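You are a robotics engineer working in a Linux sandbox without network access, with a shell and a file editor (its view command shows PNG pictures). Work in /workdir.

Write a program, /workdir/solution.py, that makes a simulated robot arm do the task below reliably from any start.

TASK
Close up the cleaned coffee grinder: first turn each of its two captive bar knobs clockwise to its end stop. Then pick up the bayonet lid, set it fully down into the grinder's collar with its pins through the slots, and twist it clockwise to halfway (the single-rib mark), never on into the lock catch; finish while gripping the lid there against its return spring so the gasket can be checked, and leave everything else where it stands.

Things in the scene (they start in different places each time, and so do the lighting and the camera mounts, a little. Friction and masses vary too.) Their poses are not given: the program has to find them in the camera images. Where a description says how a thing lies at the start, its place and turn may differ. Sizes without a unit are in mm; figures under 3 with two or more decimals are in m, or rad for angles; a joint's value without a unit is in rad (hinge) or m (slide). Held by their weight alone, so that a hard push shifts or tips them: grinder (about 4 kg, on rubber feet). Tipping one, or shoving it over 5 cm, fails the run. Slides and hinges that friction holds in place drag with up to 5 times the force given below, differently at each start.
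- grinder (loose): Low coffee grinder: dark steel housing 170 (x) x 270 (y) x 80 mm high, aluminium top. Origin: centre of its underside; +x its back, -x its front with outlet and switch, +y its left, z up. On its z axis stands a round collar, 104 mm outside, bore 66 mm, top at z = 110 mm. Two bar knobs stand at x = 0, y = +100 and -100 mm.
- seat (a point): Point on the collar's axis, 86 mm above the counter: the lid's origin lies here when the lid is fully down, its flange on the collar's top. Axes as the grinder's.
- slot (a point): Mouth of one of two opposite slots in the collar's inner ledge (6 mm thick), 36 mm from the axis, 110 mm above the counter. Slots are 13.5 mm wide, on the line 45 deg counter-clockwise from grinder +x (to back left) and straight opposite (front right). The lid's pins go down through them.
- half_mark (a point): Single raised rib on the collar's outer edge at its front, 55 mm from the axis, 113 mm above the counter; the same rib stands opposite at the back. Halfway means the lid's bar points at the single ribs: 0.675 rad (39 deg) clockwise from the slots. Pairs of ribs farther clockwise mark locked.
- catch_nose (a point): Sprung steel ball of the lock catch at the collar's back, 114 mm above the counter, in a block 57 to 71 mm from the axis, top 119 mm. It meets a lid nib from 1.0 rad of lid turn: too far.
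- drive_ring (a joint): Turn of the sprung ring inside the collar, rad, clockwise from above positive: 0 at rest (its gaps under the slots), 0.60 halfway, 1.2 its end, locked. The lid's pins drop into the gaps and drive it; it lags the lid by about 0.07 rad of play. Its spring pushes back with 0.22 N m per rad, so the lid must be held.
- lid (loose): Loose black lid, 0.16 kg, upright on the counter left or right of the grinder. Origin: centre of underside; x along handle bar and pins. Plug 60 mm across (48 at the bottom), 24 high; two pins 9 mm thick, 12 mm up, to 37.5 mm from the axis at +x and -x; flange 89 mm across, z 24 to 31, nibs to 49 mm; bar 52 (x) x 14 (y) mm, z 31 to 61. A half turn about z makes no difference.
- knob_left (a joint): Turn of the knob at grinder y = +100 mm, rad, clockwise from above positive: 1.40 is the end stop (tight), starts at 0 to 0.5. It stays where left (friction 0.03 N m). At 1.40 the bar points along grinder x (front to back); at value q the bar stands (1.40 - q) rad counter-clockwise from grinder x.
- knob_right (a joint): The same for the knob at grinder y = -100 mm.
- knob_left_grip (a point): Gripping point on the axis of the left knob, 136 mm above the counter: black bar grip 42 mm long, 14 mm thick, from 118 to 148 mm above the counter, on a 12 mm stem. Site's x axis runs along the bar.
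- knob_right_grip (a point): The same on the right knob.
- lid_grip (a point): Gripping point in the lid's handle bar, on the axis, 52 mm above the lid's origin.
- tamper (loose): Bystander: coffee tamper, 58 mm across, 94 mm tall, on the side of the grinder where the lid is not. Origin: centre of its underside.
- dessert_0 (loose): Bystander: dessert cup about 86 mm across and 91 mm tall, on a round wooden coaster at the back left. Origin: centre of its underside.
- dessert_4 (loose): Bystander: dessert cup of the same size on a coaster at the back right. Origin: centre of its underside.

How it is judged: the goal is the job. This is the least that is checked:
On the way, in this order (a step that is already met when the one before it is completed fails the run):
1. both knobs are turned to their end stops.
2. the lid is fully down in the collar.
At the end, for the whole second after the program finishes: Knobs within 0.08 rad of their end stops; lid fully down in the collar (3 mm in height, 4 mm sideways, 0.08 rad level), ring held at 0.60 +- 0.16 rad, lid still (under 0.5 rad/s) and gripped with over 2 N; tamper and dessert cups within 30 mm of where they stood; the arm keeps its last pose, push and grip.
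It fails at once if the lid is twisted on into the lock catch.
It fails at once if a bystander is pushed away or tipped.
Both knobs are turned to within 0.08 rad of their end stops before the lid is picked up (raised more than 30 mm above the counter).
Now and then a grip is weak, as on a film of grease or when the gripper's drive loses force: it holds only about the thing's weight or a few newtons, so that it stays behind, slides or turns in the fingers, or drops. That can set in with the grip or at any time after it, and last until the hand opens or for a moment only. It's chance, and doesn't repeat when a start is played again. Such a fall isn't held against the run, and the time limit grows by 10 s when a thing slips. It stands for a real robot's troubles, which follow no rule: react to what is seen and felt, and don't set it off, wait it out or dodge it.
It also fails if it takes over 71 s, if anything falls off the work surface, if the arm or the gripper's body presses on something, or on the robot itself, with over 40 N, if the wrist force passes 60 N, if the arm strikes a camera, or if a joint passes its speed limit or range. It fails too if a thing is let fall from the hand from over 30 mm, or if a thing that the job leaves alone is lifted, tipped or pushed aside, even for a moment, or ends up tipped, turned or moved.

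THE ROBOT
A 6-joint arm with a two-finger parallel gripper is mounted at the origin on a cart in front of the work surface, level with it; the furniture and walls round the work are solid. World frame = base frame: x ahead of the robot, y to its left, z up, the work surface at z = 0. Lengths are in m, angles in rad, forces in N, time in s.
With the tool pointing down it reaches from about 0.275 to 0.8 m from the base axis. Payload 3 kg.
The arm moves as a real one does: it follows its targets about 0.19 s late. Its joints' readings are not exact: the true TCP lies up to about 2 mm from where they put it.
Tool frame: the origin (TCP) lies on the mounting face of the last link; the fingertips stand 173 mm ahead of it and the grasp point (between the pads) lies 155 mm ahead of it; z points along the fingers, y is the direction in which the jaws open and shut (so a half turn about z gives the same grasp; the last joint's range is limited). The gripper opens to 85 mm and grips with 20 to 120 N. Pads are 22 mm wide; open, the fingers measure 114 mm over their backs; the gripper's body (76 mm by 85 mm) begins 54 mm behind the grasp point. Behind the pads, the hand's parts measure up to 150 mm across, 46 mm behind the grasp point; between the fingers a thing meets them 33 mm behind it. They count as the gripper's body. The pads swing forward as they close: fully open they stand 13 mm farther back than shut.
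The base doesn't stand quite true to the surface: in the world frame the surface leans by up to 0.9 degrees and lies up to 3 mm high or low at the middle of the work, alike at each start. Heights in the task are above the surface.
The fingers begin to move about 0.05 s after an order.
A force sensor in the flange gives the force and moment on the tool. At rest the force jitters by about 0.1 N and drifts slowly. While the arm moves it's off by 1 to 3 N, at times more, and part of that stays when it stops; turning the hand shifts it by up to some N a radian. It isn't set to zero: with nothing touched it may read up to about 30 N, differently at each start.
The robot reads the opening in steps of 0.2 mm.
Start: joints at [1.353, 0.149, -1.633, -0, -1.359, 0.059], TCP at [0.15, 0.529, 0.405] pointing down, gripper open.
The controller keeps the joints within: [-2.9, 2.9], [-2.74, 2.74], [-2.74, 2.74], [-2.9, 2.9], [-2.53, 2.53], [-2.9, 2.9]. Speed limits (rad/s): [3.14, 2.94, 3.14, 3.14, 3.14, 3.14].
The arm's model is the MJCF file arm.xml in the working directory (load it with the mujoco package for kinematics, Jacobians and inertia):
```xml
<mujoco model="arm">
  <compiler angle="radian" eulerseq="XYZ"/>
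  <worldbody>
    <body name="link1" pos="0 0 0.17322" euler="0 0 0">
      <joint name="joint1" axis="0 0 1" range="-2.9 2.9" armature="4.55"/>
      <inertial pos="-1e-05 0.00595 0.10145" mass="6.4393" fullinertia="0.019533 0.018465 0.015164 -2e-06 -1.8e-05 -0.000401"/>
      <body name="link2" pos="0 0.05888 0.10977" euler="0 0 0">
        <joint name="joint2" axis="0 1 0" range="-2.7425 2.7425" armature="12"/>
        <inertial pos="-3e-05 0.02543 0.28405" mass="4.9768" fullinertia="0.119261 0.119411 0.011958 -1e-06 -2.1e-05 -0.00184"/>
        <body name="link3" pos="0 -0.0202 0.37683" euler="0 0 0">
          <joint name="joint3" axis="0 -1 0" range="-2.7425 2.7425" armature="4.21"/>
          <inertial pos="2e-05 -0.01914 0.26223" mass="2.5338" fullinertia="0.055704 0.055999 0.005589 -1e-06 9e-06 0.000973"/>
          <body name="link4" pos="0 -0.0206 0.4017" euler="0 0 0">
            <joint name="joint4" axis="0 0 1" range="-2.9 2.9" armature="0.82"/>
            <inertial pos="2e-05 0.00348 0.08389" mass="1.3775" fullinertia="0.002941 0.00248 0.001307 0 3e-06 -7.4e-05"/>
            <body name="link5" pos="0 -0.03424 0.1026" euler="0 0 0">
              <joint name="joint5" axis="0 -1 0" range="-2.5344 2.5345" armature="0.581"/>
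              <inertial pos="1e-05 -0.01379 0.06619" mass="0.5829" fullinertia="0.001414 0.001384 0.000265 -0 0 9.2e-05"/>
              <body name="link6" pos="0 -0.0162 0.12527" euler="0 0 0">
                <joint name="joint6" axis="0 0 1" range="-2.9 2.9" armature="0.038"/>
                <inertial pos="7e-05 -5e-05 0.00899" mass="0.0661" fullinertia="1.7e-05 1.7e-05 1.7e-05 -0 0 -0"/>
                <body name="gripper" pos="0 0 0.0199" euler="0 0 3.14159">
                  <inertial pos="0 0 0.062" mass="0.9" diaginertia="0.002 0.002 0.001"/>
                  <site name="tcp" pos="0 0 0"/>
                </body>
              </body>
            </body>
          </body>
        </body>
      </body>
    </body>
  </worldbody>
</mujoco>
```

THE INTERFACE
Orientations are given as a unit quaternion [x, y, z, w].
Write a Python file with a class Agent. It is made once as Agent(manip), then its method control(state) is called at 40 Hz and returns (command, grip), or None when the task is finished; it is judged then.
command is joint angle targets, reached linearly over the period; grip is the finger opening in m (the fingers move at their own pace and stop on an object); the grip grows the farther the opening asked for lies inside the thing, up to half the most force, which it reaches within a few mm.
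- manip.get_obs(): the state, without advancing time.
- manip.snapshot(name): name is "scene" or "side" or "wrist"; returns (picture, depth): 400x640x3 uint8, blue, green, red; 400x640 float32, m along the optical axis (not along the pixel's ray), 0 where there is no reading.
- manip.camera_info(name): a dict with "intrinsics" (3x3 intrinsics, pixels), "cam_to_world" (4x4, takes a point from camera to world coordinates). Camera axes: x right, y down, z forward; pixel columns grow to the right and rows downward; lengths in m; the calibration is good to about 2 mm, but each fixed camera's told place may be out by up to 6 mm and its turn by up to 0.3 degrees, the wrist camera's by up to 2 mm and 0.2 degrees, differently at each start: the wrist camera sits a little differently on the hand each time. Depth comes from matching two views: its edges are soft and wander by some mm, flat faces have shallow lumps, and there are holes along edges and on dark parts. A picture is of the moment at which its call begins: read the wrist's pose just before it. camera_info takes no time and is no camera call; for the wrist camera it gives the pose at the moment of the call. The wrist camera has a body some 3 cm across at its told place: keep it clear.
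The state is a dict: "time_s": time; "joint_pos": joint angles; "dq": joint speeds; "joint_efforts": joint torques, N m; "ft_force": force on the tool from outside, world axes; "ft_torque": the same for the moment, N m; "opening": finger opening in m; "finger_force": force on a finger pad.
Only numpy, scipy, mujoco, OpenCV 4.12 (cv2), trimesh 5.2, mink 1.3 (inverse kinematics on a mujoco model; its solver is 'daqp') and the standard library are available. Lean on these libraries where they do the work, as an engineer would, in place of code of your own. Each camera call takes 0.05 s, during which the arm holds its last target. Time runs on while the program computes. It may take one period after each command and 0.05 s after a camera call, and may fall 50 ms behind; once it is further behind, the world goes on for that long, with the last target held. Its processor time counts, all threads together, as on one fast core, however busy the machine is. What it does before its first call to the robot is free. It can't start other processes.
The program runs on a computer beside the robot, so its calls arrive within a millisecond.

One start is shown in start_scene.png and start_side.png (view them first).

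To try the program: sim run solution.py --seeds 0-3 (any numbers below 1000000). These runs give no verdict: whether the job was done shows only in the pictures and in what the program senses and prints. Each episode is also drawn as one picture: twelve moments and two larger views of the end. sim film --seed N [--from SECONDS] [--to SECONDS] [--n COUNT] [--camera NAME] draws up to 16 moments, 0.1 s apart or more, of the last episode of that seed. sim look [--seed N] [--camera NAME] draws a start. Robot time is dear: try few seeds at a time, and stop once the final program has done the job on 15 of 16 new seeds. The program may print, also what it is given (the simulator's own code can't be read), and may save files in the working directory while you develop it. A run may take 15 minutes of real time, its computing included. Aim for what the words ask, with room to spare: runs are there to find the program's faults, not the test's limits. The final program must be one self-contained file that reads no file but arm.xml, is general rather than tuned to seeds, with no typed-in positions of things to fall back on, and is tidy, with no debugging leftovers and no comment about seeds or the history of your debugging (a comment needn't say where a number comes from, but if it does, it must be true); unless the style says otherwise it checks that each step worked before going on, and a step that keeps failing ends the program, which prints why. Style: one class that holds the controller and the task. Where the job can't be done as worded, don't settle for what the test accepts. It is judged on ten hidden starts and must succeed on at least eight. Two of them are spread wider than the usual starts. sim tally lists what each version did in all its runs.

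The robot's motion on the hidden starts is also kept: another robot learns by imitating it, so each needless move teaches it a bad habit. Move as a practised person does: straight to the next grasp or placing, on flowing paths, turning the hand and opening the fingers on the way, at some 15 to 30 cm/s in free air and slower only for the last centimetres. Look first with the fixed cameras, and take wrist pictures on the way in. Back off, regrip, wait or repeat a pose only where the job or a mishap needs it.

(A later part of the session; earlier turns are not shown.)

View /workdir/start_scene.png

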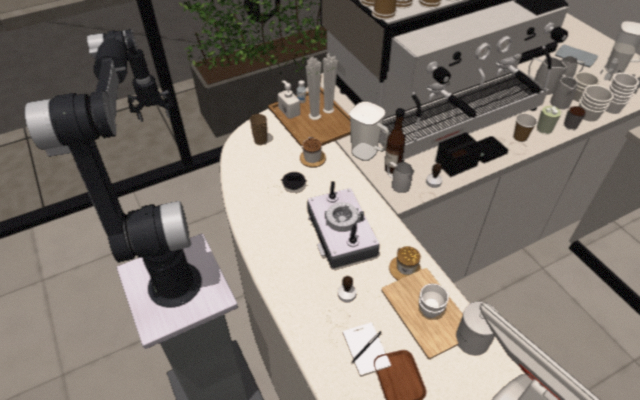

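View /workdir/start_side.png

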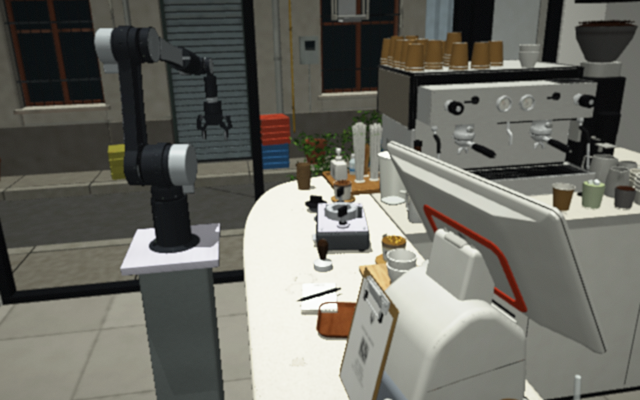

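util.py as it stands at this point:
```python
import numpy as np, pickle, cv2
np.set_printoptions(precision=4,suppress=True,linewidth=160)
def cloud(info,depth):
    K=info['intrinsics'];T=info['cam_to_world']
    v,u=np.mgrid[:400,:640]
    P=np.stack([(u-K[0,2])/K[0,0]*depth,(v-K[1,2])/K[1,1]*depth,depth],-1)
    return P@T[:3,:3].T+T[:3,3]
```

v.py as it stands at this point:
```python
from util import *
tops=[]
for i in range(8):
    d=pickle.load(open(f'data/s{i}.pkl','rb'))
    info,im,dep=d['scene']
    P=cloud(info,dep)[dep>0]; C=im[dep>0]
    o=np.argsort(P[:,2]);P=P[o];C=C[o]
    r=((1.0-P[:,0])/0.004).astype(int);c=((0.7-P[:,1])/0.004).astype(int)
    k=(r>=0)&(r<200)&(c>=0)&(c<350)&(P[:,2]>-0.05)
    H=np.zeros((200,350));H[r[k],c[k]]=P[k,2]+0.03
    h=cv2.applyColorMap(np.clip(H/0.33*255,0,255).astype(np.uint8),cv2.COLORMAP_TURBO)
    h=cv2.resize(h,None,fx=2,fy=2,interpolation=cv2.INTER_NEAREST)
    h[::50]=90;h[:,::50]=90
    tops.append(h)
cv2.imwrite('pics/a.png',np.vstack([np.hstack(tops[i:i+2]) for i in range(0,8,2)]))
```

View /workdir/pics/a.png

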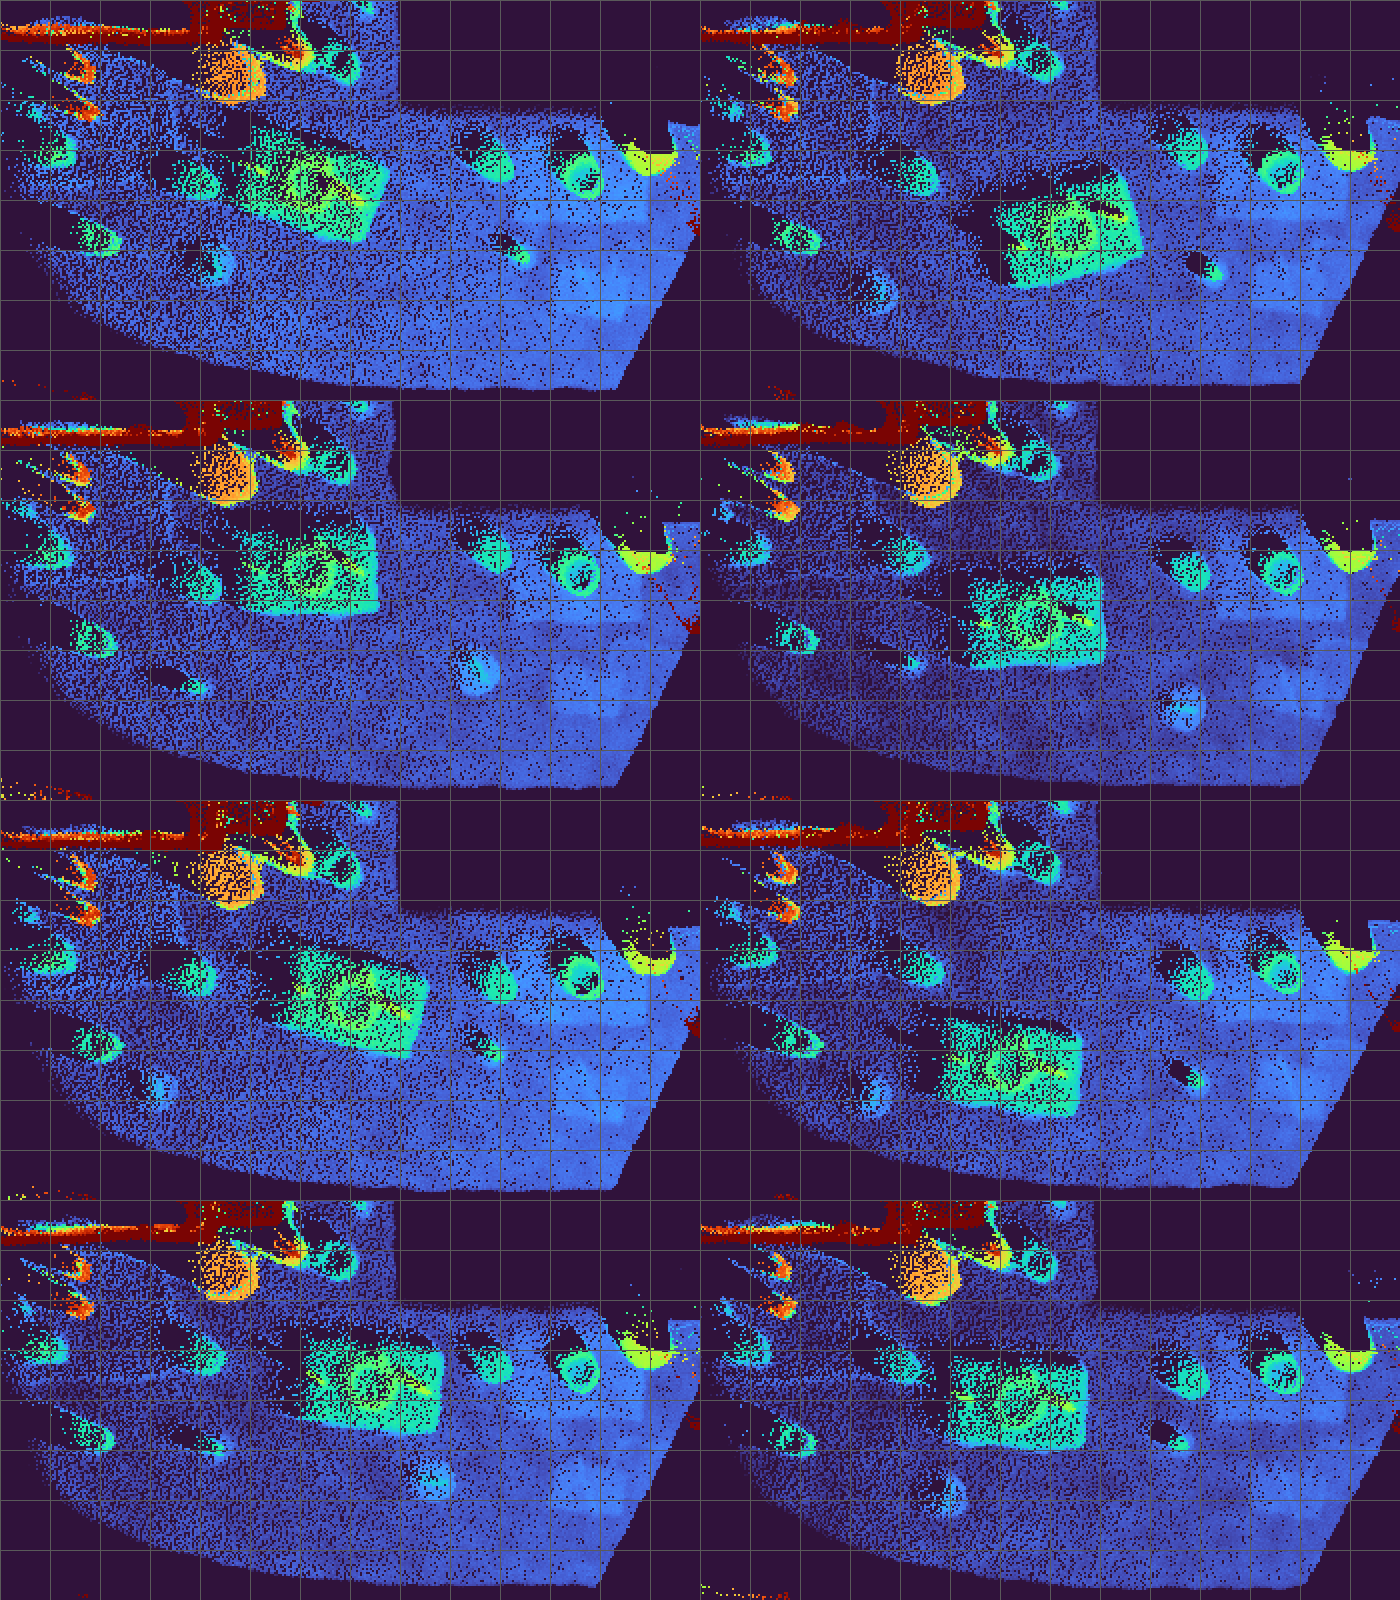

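```bash
cd /workdir; cat > coarse.py <<'E'
from util import *
CELL=0.005
def survey(info,im,dep):
    P=cloud(info,dep)[dep>0]; g=im.max(2)[dep>0].astype(float)
    r=np.hypot(P[:,0],P[:,1])
    k=(P[:,0]>0.2)&(r<0.85)&(P[:,2]>-0.04)&(P[:,2]<0.3)
    P=P[k];g=g[k]
    A=np.c_[P[:,:2],np.ones(len(P))];c=np.zeros(3)
    for tol in (0.03,0.012,0.006,0.005):
        k=np.abs(P[:,2]-A@c)<tol
        c=np.linalg.lstsq(A[k][::3],P[k,2][::3],rcond=None)[0]
    h=P[:,2]-A@c; white=np.median(g[k])
    n=int(0.85/CELL)+1
    idx=(P[:,0]/CELL).round().astype(int)*(2*n)+((P[:,1]+0.85)/CELL).round().astype(int)
    def grid(v):
        f=lambda w:cv2.GaussianBlur(np.bincount(idx,w,2*n*n).reshape(n,2*n).astype(np.float32),(0,0),0.8)
        return f(v)/(f(None)+0.02)
    top=grid((h>0.065)&(h<0.125))
    X,Y=np.mgrid[-38:39,-38:39]*CELL
    best=(-9,)
    for yaw in np.arange(-1.0,1.01,0.05):
        u=X*np.cos(yaw)+Y*np.sin(yaw);v=-X*np.sin(yaw)+Y*np.cos(yaw)
        e=np.maximum(abs(u)-0.085,abs(v)-0.135)
        i=e<0;o=(e>=0)&(e<0.02)
        s=cv2.filter2D(top,-1,(i/i.sum()-o/o.sum()).astype(np.float32),borderType=cv2.BORDER_CONSTANT)
        _,m,_,(cc,rr)=cv2.minMaxLoc(s)
        if m>best[0]:best=(m,rr*CELL,cc*CELL-0.85,yaw)
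    R=np.hypot(X,Y);i=R<0.042;o=(R>0.055)&(R<0.07)
    s=cv2.filter2D(grid((h>0.015)&(h<0.07)&(g<0.5*white)),-1,i/i.sum())-cv2.filter2D(grid(h>0.012),-1,o/o.sum())
    _,m,_,(cc,rr)=cv2.minMaxLoc(s)
    s[max(rr-15,0):rr+15,max(cc-15,0):cc+15]=0
    return c,np.array(best),np.array([m,rr*CELL,cc*CELL-0.85,s.max()])
if __name__=='__main__':
  import time
  for i in range(8):
    d=pickle.load(open(f'data/s{i}.pkl','rb'));t=time.process_time()
    print(*survey(*d['scene']),time.process_time()-t)
E
python coarse.py
cat util.py > grab1.py; sed -n '2,/^if __name/p' coarse.py | head -n -1 >> grab1.py; cat >> grab1.py <<'E'
import mujoco, mink, time
class Agent:
    def __init__(s,m):
        s.m=m; s.model=mujoco.MjModel.from_xml_path('arm.xml'); s.cfg=mink.Configuration(s.model)
        s.task=mink.FrameTask('tcp','site',1.0,0.3); s.gen=s.run(); s.log=[]; s.g=0.085
    def ik(s,p):
        c,n=np.cos(p[3]),np.sin(p[3]);T=np.eye(4);T[:3,:3]=[[c,n,0],[n,-c,0],[0,0,-1]];T[:3,3]=p[:3]+[0,0,0.155]
        s.task.set_target(mink.SE3.from_matrix(T))
        for _ in range(3): s.cfg.integrate_inplace(mink.solve_ik(s.cfg,[s.task],1.0,'daqp',damping=1e-9),1.0)
        return s.cfg.q.copy()
    def control(s,st):
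        s.st=st
        r=next(s.gen,None)
        if r is not None: s.log.append((st,r))
        return r
    def go(s,p,T,w=16):
        p=np.array(p);a=s.p;n=int(T*40)
        for i in range(1,n+w+1):
            u=min(i/n,1);u=u**3*(10-15*u+6*u*u);s.p=a+(p-a)*u
            yield s.ik(s.p),s.g
    def snap(s,n='wrist'):
        return (s.m.camera_info(n),)+tuple(s.m.snapshot(n))
    def run(s):
        s.cfg.update(s.st['joint_pos']); s.p=np.array([0.1503,0.529,0.4042-0.155,1.294])
        d={'scene':s.snap('scene'),'w':[]}
        c,G,L=survey(*d['scene']); print(c,G,L); d['G']=G;d['L']=L;d['c']=c
        x,y,a=G[1:];e=np.array([-np.sin(a),np.cos(a)])*0.1
        s.g=0.05
        for p,T in (([x+e[0]-0.04,y+e[1]+0.04,0.25,a+1.15],2.2),([x+e[0],y+e[1],0.19,a+1.15],0.8),([x+e[0],y+e[1],0.19,a],1.2),([x,y,0.19,a+0.785],1.0),([x-e[0],y-e[1],0.19,a+1.15],1),([L[1],L[2],0.19,0.6],2),([L[1],L[2],0.11,0.6],1)):
            yield from s.go(p,T)
            d['w'].append(s.snap())
        s.g=0
        yield from s.go(s.p,0.6)
        d['w'].append(s.snap())
        d['log']=s.log
        f='data/w_%03d_%03d.pkl'%(x*1000,y*1000);print(f)
        pickle.dump(d,open(f,'wb'))
E
```

```text
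[-0.0023 -0.0062  0.0109] [ 0.8039  0.63    0.085  -0.3   ] [0.5063 0.475  0.28   0.0339] 0.15057002600000002
[ 0.0026 -0.0101  0.0008] [ 0.8115  0.54   -0.035   0.25  ] [0.7161 0.415  0.355  0.1175] 0.12965477999999997
[ 0.0032 -0.0061  0.0011] [0.8038 0.655  0.09   0.    ] [ 0.8217  0.46   -0.255   0.1655] 0.12759242599999998
[ 0.0049 -0.0155 -0.0091] [0.818 0.56  0.035 0.05 ] [ 0.8617  0.385  -0.265   0.102 ] 0.12432760400000009
[-0.003  -0.0126  0.0076] [ 0.8284  0.6     0.     -0.25  ] [0.7456 0.42   0.4    0.147 ] 0.12438747299999997
[-0.0014 -0.0143  0.0012] [ 0.8274  0.47    0.085  -0.15  ] [0.684  0.41   0.365  0.2046] 0.12632387600000006
[ 0.0079 -0.0143 -0.0043] [ 0.8278  0.635  -0.04   -0.1   ] [ 0.8128  0.44   -0.165   0.068 ] 0.12116921000000014
[-0.001  -0.0106 -0.0038] [ 0.8205  0.595   0.07   -0.05  ] [0.6544 0.41   0.215  0.1346] 0.12024942700000008
```

```bash
cd /workdir; sim run grab1.py --seeds 0-3; cat > v.py <<'E'
from util import *
import sys,glob
f=sorted(glob.glob('data/w_*'))[int(sys.argv[1])]
d=pickle.load(open(f,'rb'));rows=[]
for info,im,dep in d['w']:
    P=cloud(info,dep)
    h=cv2.applyColorMap(np.clip((P[...,2]+0.02)/0.18*255,0,255).astype(np.uint8),cv2.COLORMAP_TURBO);h[dep==0]=0
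    rows.append(np.hstack([im,h]))
cv2.imwrite('pics/a.png',np.vstack(rows[:4]));cv2.imwrite('pics/b.png',np.vstack(rows[4:]))
E
python v.py 0
```

View /workdir/pics/a.png

View /workdir/pics/b.png

```text
seed 0: ran (14.84 s, 0.09 s of it while the program computed)
  peaks (forces smoothed over 0.04 s; joint_speed as a share of its limit): {'wrist_N': 0.81, 'joint_speed': 0.53}
  printed:
    [-0.0023 -0.0062  0.0109] [ 0.8039  0.63    0.085  -0.3   ] [0.5063 0.475  0.28   0.0339]
    data/w_630_085.pkl
seed 1: ran (14.83 s, 0.08 s of it while the program computed)
  peaks (forces smoothed over 0.04 s; joint_speed as a share of its limit): {'wrist_N': 0.92, 'joint_speed': 0.53}
  printed:
    [ 0.0026 -0.0101  0.0008] [ 0.8115  0.54   -0.035   0.25  ] [0.7161 0.415  0.355  0.1175]
    data/w_540_-34.pkl
seed 2: ran (14.83 s, 0.08 s of it while the program computed)
  peaks (forces smoothed over 0.04 s; joint_speed as a share of its limit): {'wrist_N': 0.68, 'joint_speed': 0.53}
  printed:
    [ 0.0032 -0.0061  0.0011] [0.8038 0.655  0.09   0.    ] [ 0.8217  0.46   -0.255   0.1655]
    data/w_655_090.pkl
seed 3: ran (14.82 s, 0.07 s of it while the program computed)
  peaks (forces smoothed over 0.04 s; joint_speed as a share of its limit): {'wrist_N': 0.69, 'joint_speed': 0.53}
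  printed:
    [ 0.0049 -0.0155 -0.0091] [0.818 0.56  0.035 0.05 ] [ 0.8617  0.385  -0.265   0.102 ]
    data/w_560_035.pkl
seed 0 drawn, picture: /workdir/pics/film_12_0.png
seed 1 drawn, picture: /workdir/pics/film_12_1.png
seed 2 drawn, picture: /workdir/pics/film_12_2.png
seed 3 drawn, picture: /workdir/pics/film_12_3.png
4 run
```

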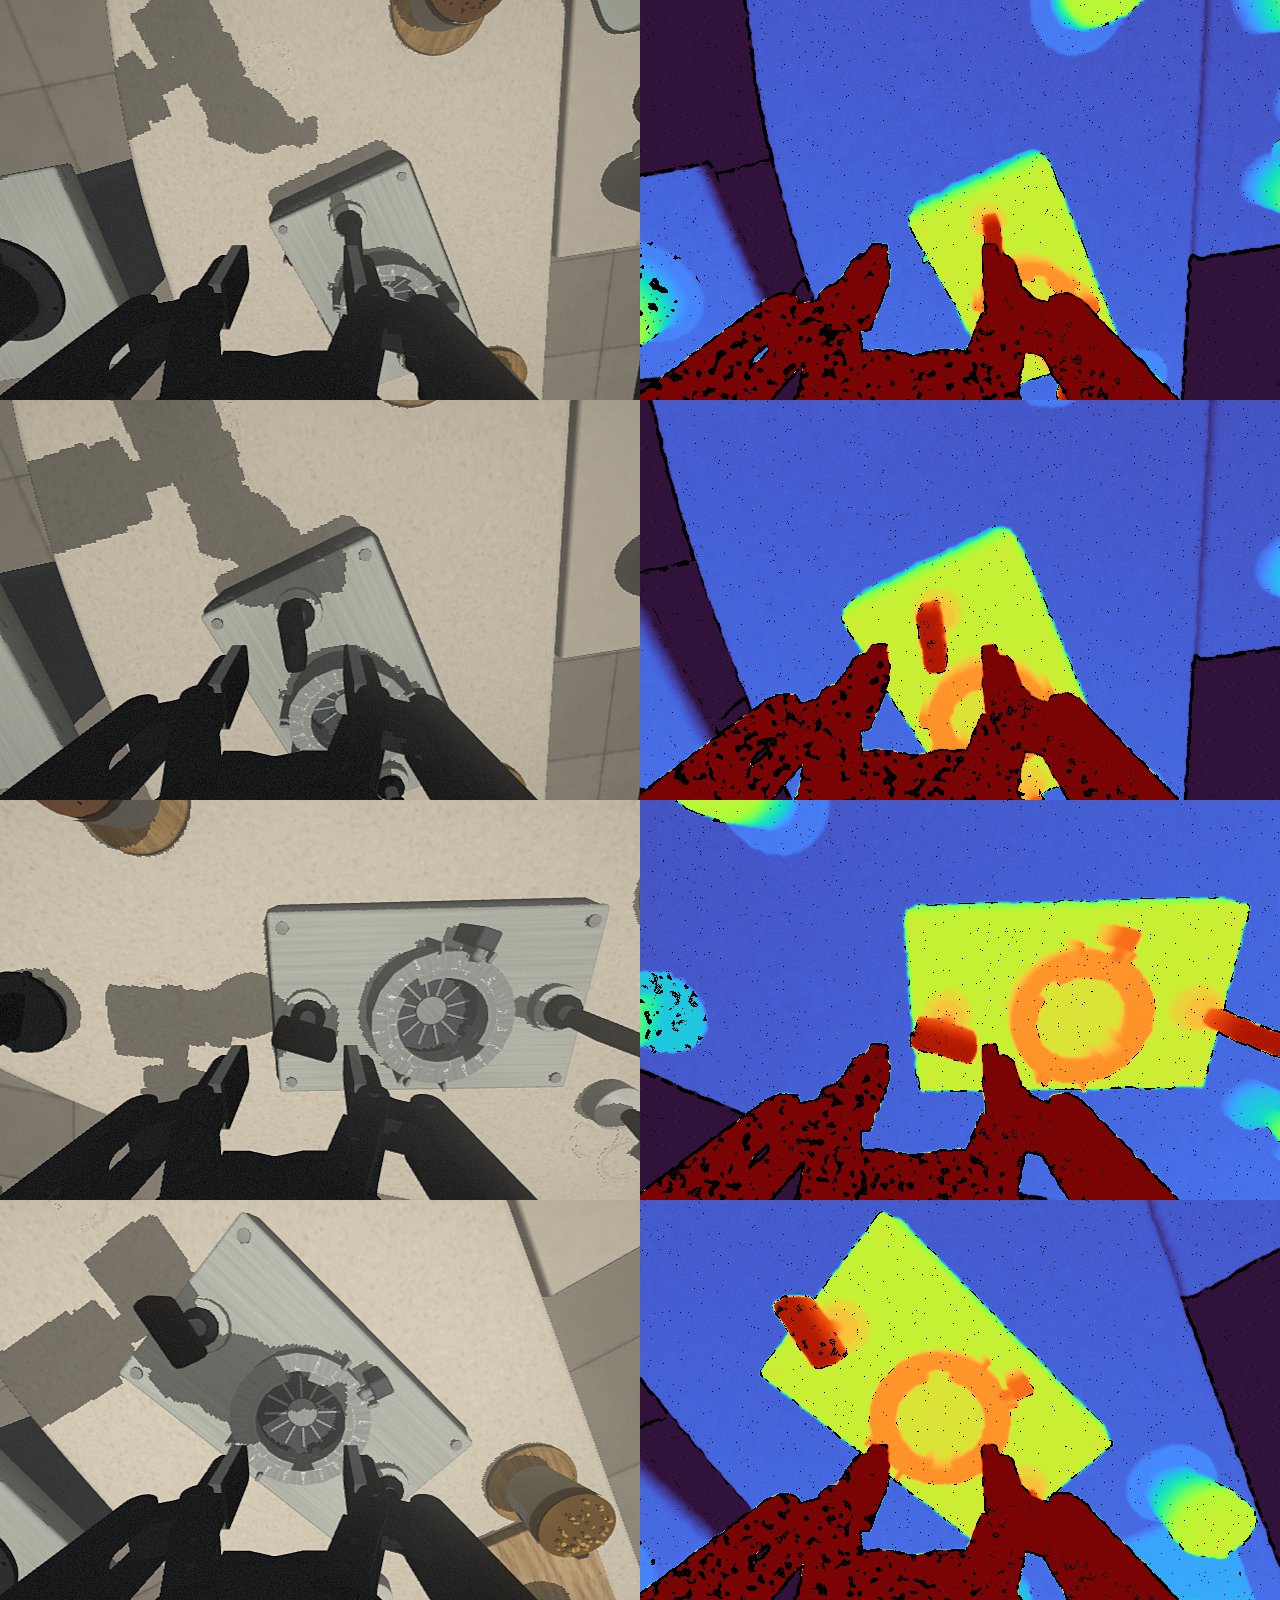

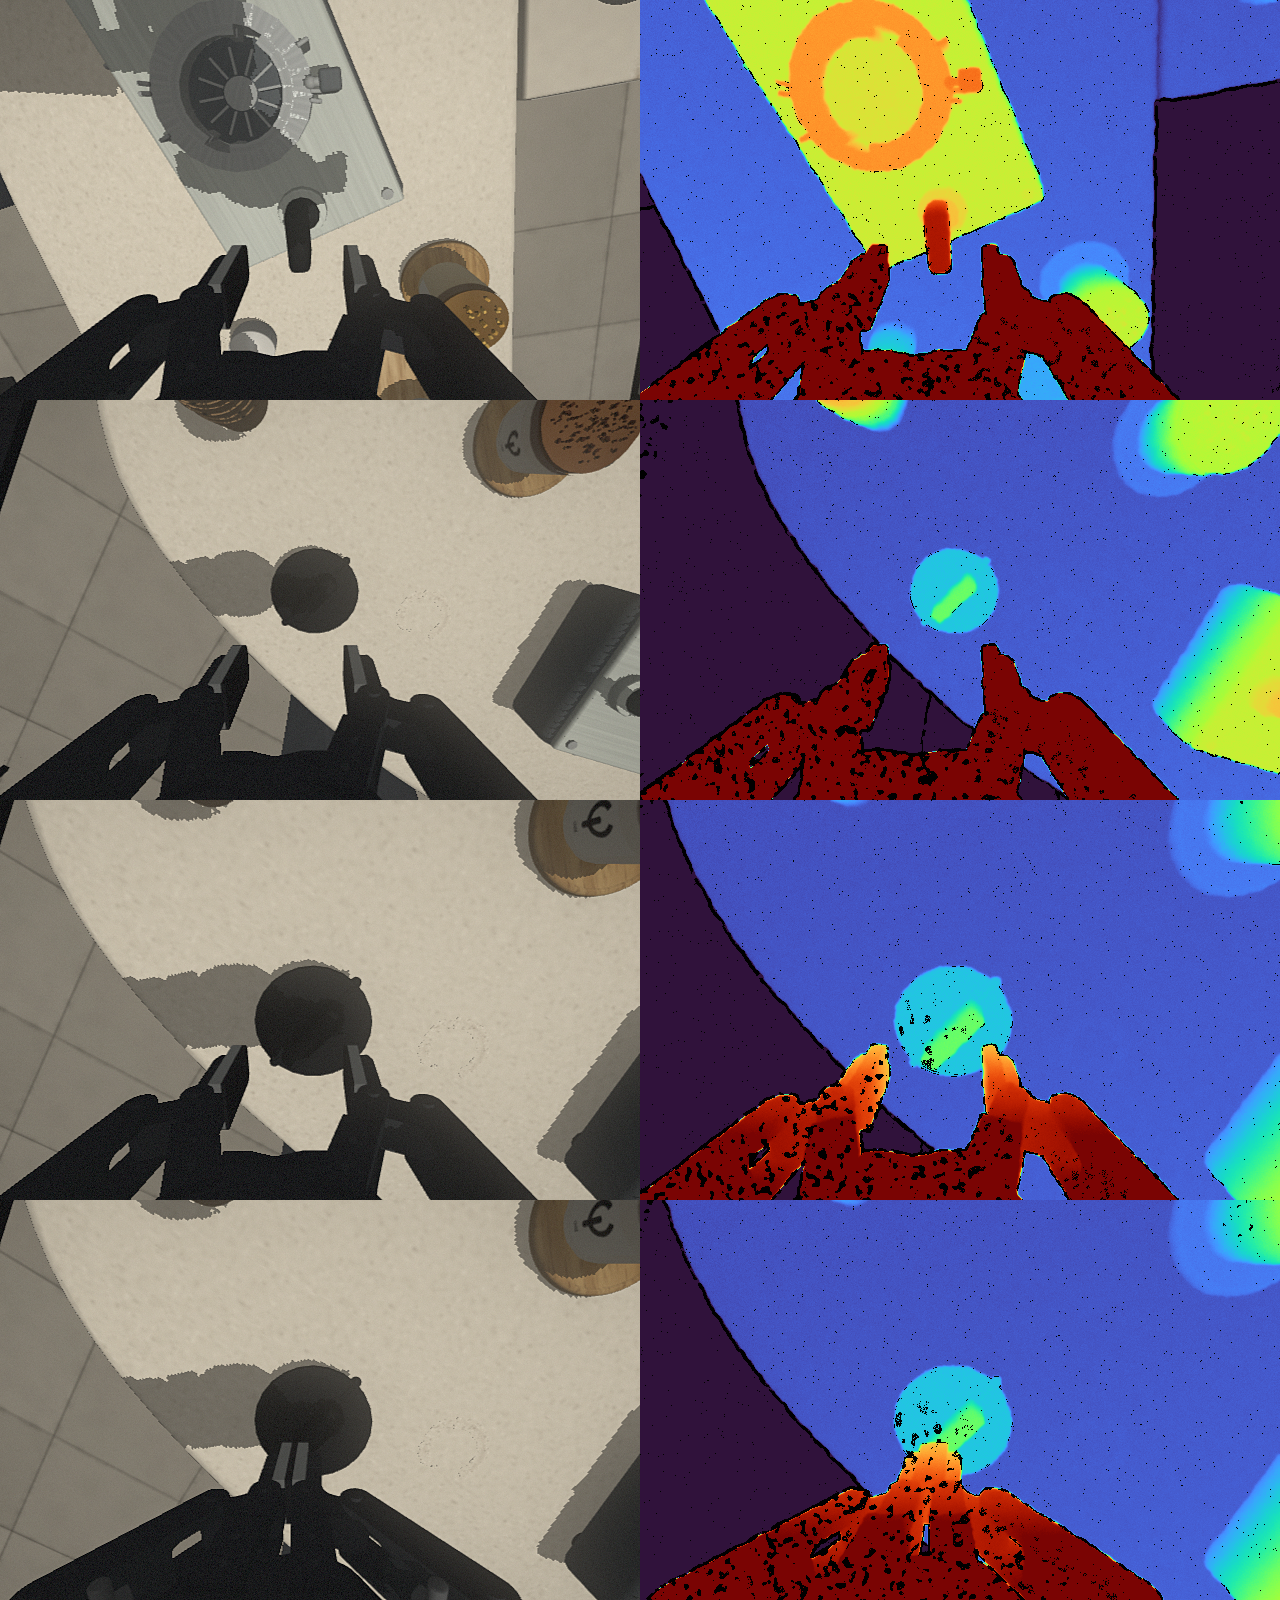

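```bash
cd /workdir; cat > an.py <<'E'
from util import *
import glob
from scipy.optimize import least_squares
def plane(P):
    A=np.c_[P[:,:2],np.ones(len(P))];c=np.zeros(3)
    for tol in (0.02,0.008,0.003,0.002):
        k=np.abs(P[:,2]-A@c)<tol
        c=np.linalg.lstsq(A[k],P[k,2],rcond=None)[0]
    return c,np.std(P[k,2]-A[k]@c)
def onplane(info,uv,z):
    K=info['intrinsics'];T=info['cam_to_world']
    r=np.c_[(uv-K[:2,2])/K[0,0],np.ones(len(uv))]@T[:3,:3].T
    return (T[:3,3]+r*((z-T[2,3])/r[:,2])[:,None])[:,:2]
lids=[]
for f in sorted(glob.glob('data/w_*')):
    d=pickle.load(open(f,'rb'));G=d['G'][1:];print(f,G,d['L'])
    for j,(info,im,dep) in enumerate(d['w']):
        P=cloud(info,dep);k=(dep>0)&(P[...,0]>0.25)&(P[...,0]<0.75)
        c,sd=plane(P[k][::7]);h=P[...,2]-P[...,:2]@c[:2]-c[2];h[dep==0]=np.nan
        r=np.linalg.norm(P[...,:2]-G[:2],axis=-1)
        out=[c[:2],round(c@[.5,0,1],4),round(sd,4)]
        if j<5:
            ring=(abs(h-0.11)<0.005)&(r<0.065);pl=(abs(h-0.08)<0.005)&(r<0.13)&(r>0.06)
            out+=[np.array([np.median(h[pl]),np.median(h[ring])])]
            z=np.median(P[ring][:,2])
            e=ring&(cv2.dilate((h<0.104).astype(np.uint8),np.ones((3,3)))>0)
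            xy=onplane(info,np.argwhere(e)[:,::-1],z)
            def res(p):
                rr=np.linalg.norm(xy-p[:2],axis=1);return np.where(rr>0.0425,rr-p[2],rr-p[3])
            out+=[least_squares(res,[*G[:2],.052,.033],loss='cauchy',f_scale=0.001).x]
            for s in (1,-1):
                kk=(np.linalg.norm(P[...,:2]-G[:2]-s*0.1*np.array([-np.sin(G[2]),np.cos(G[2])]),axis=-1)<0.035)&(h>0.14)&(h<0.155)
                if kk.sum()>100:
                    (cx,cy),(w,l),a=cv2.minAreaRect(P[kk][:,:2].astype(np.float32)*1000)
                    if l>w:w,l,a=l,w,a+90
                    v=np.linalg.eigh(np.cov(P[kk][:,:2].T))[1][:,1]
                    out+=[np.round([cx,cy,w,l,a,np.degrees(np.arctan2(v[1],v[0]))%180],1)]
        else:
            r=np.linalg.norm(P[...,:2]-d['L'][1:3],axis=-1)
            out+=[np.array([np.median(h[(r<0.05)&(abs(h-0.031)<0.005)]),np.median(h[(r<0.05)&(abs(h-0.061)<0.005)])])]
            if j<7:
                hh=cv2.applyColorMap(np.clip(np.nan_to_num(h)/0.08*255,0,255).astype(np.uint8),cv2.COLORMAP_TURBO);hh[dep==0]=0
                lids.append(np.hstack([np.clip(im[130:290,230:390]*2.0,0,255).astype(np.uint8),hh[130:290,230:390]]))
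        print(*out)
cv2.imwrite('pics/a.png',cv2.resize(np.vstack([np.hstack(lids[i:i+2]) for i in range(0,8,2)]),None,fx=2,fy=2,interpolation=0))
L=d['log'];t=np.array([s['time_s'] for s,_ in L]);q=np.array([s['joint_pos'] for s,_ in L]);u=np.array([r[0] for _,r in L])
for i in range(0,230,5): s=L[i][0];print(round(t[i],3),u[i,[0,1,5]],(q[i]-u[i]),s['ft_force'].round(2),s['ft_torque'].round(3),s['opening'],s['joint_efforts'][5].round(3))
print([(round(s['opening'],4),round(s['finger_force'],1)) for s,_ in L[-40:]])
E
python an.py; python -c "import matplotlib"
```

View /workdir/pics/a.png

```text
data/w_540_-34.pkl [ 0.54  -0.035  0.25 ] [0.7161 0.415  0.355  0.1175]
[-0.0051 -0.0104] 0.0007 0.0008 [0.0803 0.11  ] [ 0.5336 -0.037   0.0524  0.0334] [507.4  63.4  31.3  13.8  89.1  98.7]
[-0.0051 -0.0106] 0.0004 0.0007 [0.0803 0.1101] [ 0.5346 -0.0375  0.0525  0.0332] [513.2  52.7  59.1  39.3 140.8  87.7]
[-0.0056 -0.0083] 0.0003 0.0007 [0.0802 0.1102] [ 0.5356 -0.036   0.0522  0.033 ] [507.7  62.9  61.9  21.3  94.7  87.5] [ 562.4 -131.6   43.6   13.3   83.5   81. ]
[-0.0056 -0.0103] 0.0002 0.0007 [0.0803 0.1101] [ 0.5343 -0.0386  0.0518  0.0332] [506.4  57.4  42.4  17.2  85.   86.7]
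[-0.0052 -0.0112] -0.0002 0.0007 [0.0803 0.1102] [ 0.5336 -0.0406  0.0515  0.0331] [ 563.7 -140.5   56.5   41.1  138.2   84.1]
[-0.0059 -0.008 ] -0.0001 0.0007 [0.031  0.0605]
[-0.0055 -0.008 ] -0.0002 0.0007 [0.031  0.0605]
[-0.0058 -0.008 ] -0.0002 0.0007 [0.031  0.0605]
data/w_560_035.pkl [0.56  0.035 0.05 ] [ 0.8617  0.385  -0.265   0.102 ]
[-0.0059 -0.0097] 0.0024 0.0008 [0.08   0.1096] [0.5547 0.0295 0.0552 0.0361] [550.9 127.2  48.9  13.4  81.2  82.1]
[-0.0059 -0.0098] 0.002 0.0007 [0.08   0.1097] [0.5578 0.0314 0.0523 0.0328] [553.  126.8  54.5  39.4 130.4  81.2]
[-0.0054 -0.0069] 0.0016 0.0007 [0.08   0.1097] [0.5586 0.0308 0.0519 0.0329] [552.9 133.9  66.2  16.9  81.6  82. ] [564.9 -64.9  35.5  12.9  71.6  62.6]
[-0.0063 -0.0093] 0.002 0.0007 [0.0799 0.1098] [0.5577 0.0294 0.0515 0.0331] [551.6 128.7  41.9  16.3  80.2  82.1]
[-0.0061 -0.0104] 0.0018 0.0007 [0.0799 0.1098] [0.5567 0.0278 0.0512 0.0331] [561.3 -70.3  64.7  40.6 131.5  70.8]
[-0.0068 -0.0097] 0.0017 0.0007 [0.031  0.0604]
[-0.0068 -0.0097] 0.0013 0.0007 [0.031  0.0604]
[-0.0069 -0.0097] 0.0012 0.0007 [0.031  0.0603]
data/w_630_085.pkl [ 0.63   0.085 -0.3  ] [0.5063 0.475  0.28   0.0339]
[-0.0068 -0.0076] 0.0003 0.0008 [0.0802 0.11  ] [0.6368 0.0845 0.0521 0.0329] [663.7 178.5  42.7  14.2  40.1  40.2]
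[-0.0071 -0.0079] 0.0004 0.0007 [0.0802 0.1101] [0.6373 0.0836 0.0526 0.0334] [657.1 188.6  44.2  41.2  32.4  40.5]
[-0.004  -0.0048] -0.0005 0.0007 [0.0801 0.11  ] [0.637  0.0841 0.0521 0.0331] [663.4 179.   65.8  32.6  73.6  39.5] [607.8 -12.7  46.8  14.7  37.1  32.4]
[-0.0065 -0.0069] 0.0004 0.0007 [0.0802 0.1101] [0.6363 0.0826 0.0516 0.0333] [663.7 179.1  40.8  16.6  40.5  39.6]
[-0.0071 -0.0083] 0.0007 0.0007 [0.0803 0.1102] [0.6355 0.0814 0.0515 0.033 ] [596.8 -18.5  57.6  44.8 176.2  37.6]
[-0.0064 -0.0066] -0.0001 0.0007 [0.0309 0.0606]
[-0.0067 -0.0064] -0.0003 0.0007 [0.031  0.0605]
[-0.0068 -0.0064] -0.0003 0.0007 [0.031  0.0605]
data/w_655_090.pkl [0.655 0.09  0.   ] [ 0.8217  0.46   -0.255   0.1655]
[-0.0026 -0.0099] 0.001 0.0008 [0.0799 0.1096] [0.6643 0.0783 0.052  0.0331] [663.3 176.1  43.1  14.2  63.   64.3]
[-0.0027 -0.0102] 0.0005 0.0007 [0.0799 0.1097] [0.6619 0.0987 0.0481 0.0326] [666.8 172.7  44.1  20.9  64.3  64.8]
[-0.002  -0.0098] 0.0008 0.0007 [0.0794 0.1092] [0.6647 0.078  0.0519 0.033 ] [658.3 189.5  64.   36.5  81.9  66.2] [667.3 -10.5  26.3  12.1  25.   29.1]
[-0.0032 -0.0104] 0.0005 0.0007 [0.0799 0.1097] [0.6602 0.0899 0.0473 0.0368] [662.7 175.1  41.4  15.7  63.2  63.7]
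[-0.0027 -0.0104] 0.0003 0.0007 [0.0799 0.1097] [0.6594 0.0879 0.0475 0.0372] [649.6 -24.3  59.8  40.3 176.4  55.2]
[-0.004  -0.0115] 0.0004 0.0007 [0.0309 0.0604]
[-0.004  -0.0116] -0.0002 0.0007 [0.031  0.0603]
[-0.0041 -0.0117] -0.0002 0.0007 [0.0309 0.0604]
0.0 [1.3528 0.1492 0.0588] [ 0.0001  0.0004  0.0004  0.0001 -0.001   0.0001] [ -0.45  -3.99 -16.25] [ 0.125  0.229 -0.058] 0.08549 -0.006
0.258 [1.3501 0.148  0.0566] [ 0.0028  0.0016  0.0017  0.0001 -0.0011  0.0023] [ -0.33  -4.07 -16.3 ] [ 0.124  0.225 -0.056] 0.07663199999999999 -0.035
0.383 [1.3376 0.1426 0.0459] [ 0.0153  0.007   0.0076  0.0001 -0.0017  0.013 ] [ -0.67  -4.09 -16.12] [ 0.127  0.224 -0.061] 0.059122 -0.773
0.508 [1.3099 0.1317 0.0223] [ 0.0381  0.0161  0.0185  0.0001 -0.0028  0.0292] [ -1.05  -4.13 -16.1 ] [ 0.148  0.262 -0.055] 0.050058 -0.831
0.633 [ 1.2637  0.1164 -0.0171] [ 0.0641  0.0227  0.0252  0.0001 -0.0042  0.0512] [ -1.21  -2.5  -16.63] [ 0.137  0.272 -0.05 ] 0.050058 -0.887
0.758 [ 1.1979  0.1003 -0.0735] [ 0.0928  0.0251  0.0273  0.0001 -0.0033  0.0767] [ -0.93  -4.17 -16.49] [ 0.142  0.255 -0.055] 0.050058 -0.926
0.883 [ 1.1135  0.089  -0.1461] [ 0.1231  0.0209  0.0227  0.0001 -0.0028  0.1029] [  0.22  -4.26 -15.42] [ 0.145  0.255 -0.056] 0.050058 -0.971
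1.008 [ 1.0144  0.0885 -0.2317] [ 0.15    0.0076  0.0087  0.0001 -0.0017  0.1259] [ -1.21  -3.52 -15.28] [ 0.149  0.256 -0.066] 0.050058 -1.029
1.133 [ 0.9067  0.1033 -0.3245] [ 0.1686 -0.014  -0.014   0.0001 -0.0002  0.1418] [ -0.81  -5.44 -14.93] [ 0.154  0.246 -0.07 ] 0.050058 -1.065
1.258 [ 0.7986  0.1347 -0.4173] [ 0.1756 -0.0451 -0.0481  0.0001  0.0028  0.1476] [ -1.72  -5.68 -17.16] [ 0.134  0.247 -0.054] 0.050058 -1.075
1.383 [ 0.6976  0.1804 -0.5033] [ 0.17   -0.0745 -0.0796  0.0001  0.0085  0.1424] [ -0.69  -4.84 -18.41] [ 0.137  0.235 -0.065] 0.050058 -1.066
1.508 [ 0.6097  0.2348 -0.5773] [ 0.1535 -0.0927 -0.1016  0.0001  0.0172  0.128 ] [ -0.14  -4.41 -17.81] [ 0.137  0.218 -0.068] 0.050058 -1.028
1.633 [ 0.5379  0.2911 -0.6369] [ 0.1299 -0.1008 -0.1141  0.0001  0.0227  0.1077] [ -0.21  -5.17 -17.11] [ 0.148  0.198 -0.07 ] 0.050058 -0.986
1.758 [ 0.4833  0.3427 -0.6816] [ 0.1027 -0.098  -0.1142  0.0001  0.0253  0.0849] [  0.69  -6.22 -16.98] [ 0.125  0.198 -0.058] 0.050058 -0.941
1.883 [ 0.4451  0.3841 -0.7125] [ 0.0752 -0.0855 -0.1018  0.0001  0.0252  0.0622] [ -0.17  -4.67 -15.09] [ 0.138  0.178 -0.061] 0.050058 -0.895
2.008 [ 0.4216  0.412  -0.7313] [ 0.0495 -0.0661 -0.0795  0.0001  0.0219  0.0414] [ -2.01  -3.9  -17.18] [ 0.131  0.178 -0.066] 0.050058 -0.862
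2.133 [ 0.4103  0.4262 -0.7403] [ 0.0274 -0.0441 -0.0528  0.0001  0.0166  0.0239] [ -0.42  -4.2  -16.57] [ 0.133  0.179 -0.059] 0.050058 -0.83
2.258 [ 0.4073  0.4301 -0.7428] [ 0.0112 -0.023  -0.0264  0.0001  0.0088  0.0105] [ -0.97  -4.57 -16.01] [ 0.13   0.176 -0.068] 0.050058 -0.791
2.383 [ 0.4072  0.4302 -0.7428] [ 0.0031 -0.0085 -0.0096  0.0001  0.0038  0.0034] [ -0.96  -4.74 -16.25] [ 0.144  0.193 -0.06 ] 0.050058 -0.776
2.508 [ 0.4072  0.4302 -0.7428] [ 0.001  -0.0032 -0.0039  0.0001  0.0017  0.0009] [ -0.6   -4.44 -16.68] [ 0.163  0.216 -0.065] 0.050058 -0.765
2.633 [ 0.4072  0.4302 -0.7428] [ 0.0007 -0.0017 -0.0018  0.0001  0.0008  0.0002] [ -0.65  -4.57 -16.65] [ 0.159  0.218 -0.068] 0.050058 -0.77
2.808 [ 0.407   0.4304 -0.743 ] [ 0.0006 -0.0009 -0.0007  0.0001  0.0001  0.0002] [ -0.62  -4.64 -16.3 ] [ 0.155  0.219 -0.062] 0.050058 -0.772
2.933 [ 0.4013  0.4368 -0.7487] [ 0.006  -0.0068 -0.0002  0.0001 -0.0065  0.0056] [ -0.79  -4.25 -16.78] [ 0.162  0.214 -0.051] 0.050058 -0.783
3.058 [ 0.3853  0.4556 -0.7647] [ 0.0192 -0.0226 -0.0005  0.0001 -0.0247  0.0183] [ -1.32  -4.66 -15.62] [ 0.168  0.214 -0.069] 0.050058 -0.809
3.183 [ 0.3633  0.4837 -0.7867] [ 0.0309 -0.0387 -0.0036  0.0001 -0.0392  0.0295] [ -0.61  -4.7  -15.09] [ 0.167  0.224 -0.074] 0.050058 -0.834
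3.308 [ 0.3433  0.5112 -0.8067] [ 0.0324 -0.0432 -0.0075  0.0001 -0.0373  0.0316] [ -0.42  -5.65 -15.3 ] [ 0.162  0.198 -0.07 ] 0.050058 -0.837
3.433 [ 0.332   0.5278 -0.818 ] [ 0.0227 -0.0318 -0.0078  0.0001 -0.0262  0.0232] [ -0.97  -4.05 -16.24] [ 0.152  0.195 -0.074] 0.050058 -0.831
3.558 [ 0.3298  0.5311 -0.8202] [ 0.0089 -0.0126 -0.004   0.0001 -0.0115  0.0105] [  0.18  -4.08 -16.68] [ 0.125  0.189 -0.049] 0.050058 -0.795
3.683 [ 0.3298  0.5311 -0.8202] [ 0.0016 -0.0023 -0.0011  0.0001 -0.0035  0.0032] [ -0.83  -5.53 -16.07] [ 0.148  0.202 -0.068] 0.050058 -0.764
3.808 [ 0.3298  0.5311 -0.8202] [ 0.0003 -0.0007 -0.0002  0.0001 -0.0011  0.0008] [ -1.05  -4.14 -15.77] [ 0.145  0.193 -0.06 ] 0.050058 -0.775
3.933 [ 0.3298  0.5311 -0.8202] [ 0.0003 -0.0008  0.0001  0.0001 -0.0004  0.0001] [ -0.94  -4.33 -15.71] [ 0.152  0.199 -0.059] 0.050058 -0.764
4.108 [ 0.3298  0.5311 -0.8144] [ 0.0003 -0.0007  0.0001  0.0001 -0.0001 -0.0059] [ -0.85  -4.16 -15.6 ] [ 0.156  0.201 -0.064] 0.050058 -0.776
4.233 [ 0.3298  0.5311 -0.7641] [ 0.0003 -0.0007  0.0001  0.0001 -0.0001 -0.0556] [ -1.21  -4.49 -15.47] [ 0.156  0.202 -0.054] 0.050058 0.997
4.358 [ 0.3298  0.5311 -0.6451] [ 0.0003 -0.0008  0.0001  0.0001 -0.     -0.1426] [ -0.75  -4.65 -16.04] [ 0.17   0.206 -0.063] 0.050058 1.045
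4.483 [ 0.3298  0.5311 -0.4634] [ 0.0003 -0.0008  0.0001  0.0001 -0.     -0.2412] [ -1.37  -4.12 -15.66] [ 0.194  0.195 -0.056] 0.050058 1.242
4.608 [ 0.3298  0.5311 -0.2452] [ 0.0003 -0.0007  0.0001  0.0001 -0.     -0.3159] [ -0.83  -6.04 -15.6 ] [ 0.219  0.164 -0.056] 0.050058 1.412
4.733 [ 0.3298  0.5311 -0.027 ] [ 0.0003 -0.0007  0.0001  0.0001 -0.     -0.3434] [ -0.34  -5.33 -14.93] [ 0.24   0.127 -0.065] 0.050058 1.473
4.858 [0.3298 0.5311 0.1547] [ 0.0003 -0.0007  0.0001  0.0001 -0.     -0.3153] [ -1.11  -5.53 -16.99] [ 0.263  0.083 -0.065] 0.050058 1.419
4.983 [0.3298 0.5311 0.2737] [ 0.0003 -0.0007  0.0001  0.0001 -0.     -0.2393] [ -2.59  -5.81 -17.97] [ 0.268  0.037 -0.048] 0.050058 1.254
5.108 [0.3298 0.5311 0.3239] [ 0.0003 -0.0008  0.0001  0.0001 -0.     -0.1392] [ -2.49  -6.51 -17.07] [ 0.282 -0.015 -0.037] 0.050058 1.047
5.233 [0.3298 0.5311 0.3298] [ 0.0003 -0.0007  0.0001  0.0001 -0.     -0.0553] [ -3.26  -5.43 -16.27] [ 0.285 -0.045 -0.044] 0.050058 0.874
5.358 [0.3298 0.5311 0.3298] [ 0.0003 -0.0006  0.0001  0.0001 -0.     -0.0175] [ -3.65  -5.24 -15.86] [ 0.285 -0.046 -0.063] 0.050058 0.8
5.483 [0.3298 0.5311 0.3298] [ 0.0003  0.0006  0.0001  0.0001 -0.     -0.0052] [ -3.69  -4.88 -16.08] [ 0.277 -0.064 -0.034] 0.050058 0.792
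5.608 [0.3298 0.5311 0.3298] [ 0.0003  0.0006  0.0001  0.0001 -0.     -0.0016] [ -3.52  -5.37 -15.91] [ 0.287 -0.056 -0.052] 0.050058 0.77
5.783 [0.3276 0.5299 0.315 ] [ 0.0025  0.0018  0.0018  0.0001 -0.0005  0.0143] [ -3.65  -5.15 -15.55] [ 0.277 -0.046 -0.052] 0.050058 0.735
5.908 [0.3154 0.5236 0.2341] [ 0.0134  0.0082  0.0106  0.0001 -0.003   0.0891] [ -3.38  -5.22 -15.63] [ 0.29  -0.055 -0.036] 0.050058 -0.902
[(0.0501, 0.0), (0.0501, 0.0), (0.0501, 0.0), (0.0476, 0.0), (0.0441, 0.0), (0.0404, 0.0), (0.0367, 0.0), (0.033, 0.0), (0.0293, 0.0), (0.0255, 0.0), (0.0216, 0.0), (0.0179, 0.0), (0.0142, 0.0), (0.0105, 0.0), (0.0068, 0.0), (0.0029, 0.0), (0.0006, 0.0), (0.0, 0.0), (0.0, 0.0), (0.0, 0.0), (0.0, 0.0), (0.0, 0.0), (0.0, 0.0), (0.0, 0.0), (0.0, 0.0), (0.0, 0.0), (0.0, 0.0), (0.0, 0.0), (0.0, 0.0), (0.0, 0.0), (0.0, 0.0), (0.0, 0.0), (0.0, 0.0), (0.0, 0.0), (0.0, 0.0), (0.0, 0.0), (0.0, 0.0), (0.0, 0.0), (0.0, 0.0), (0.0, 0.0)]
Traceback (most recent call last):
  File "<string>", line 1, in <module>
    import matplotlib
ModuleNotFoundError: No module named 'matplotlib'
```

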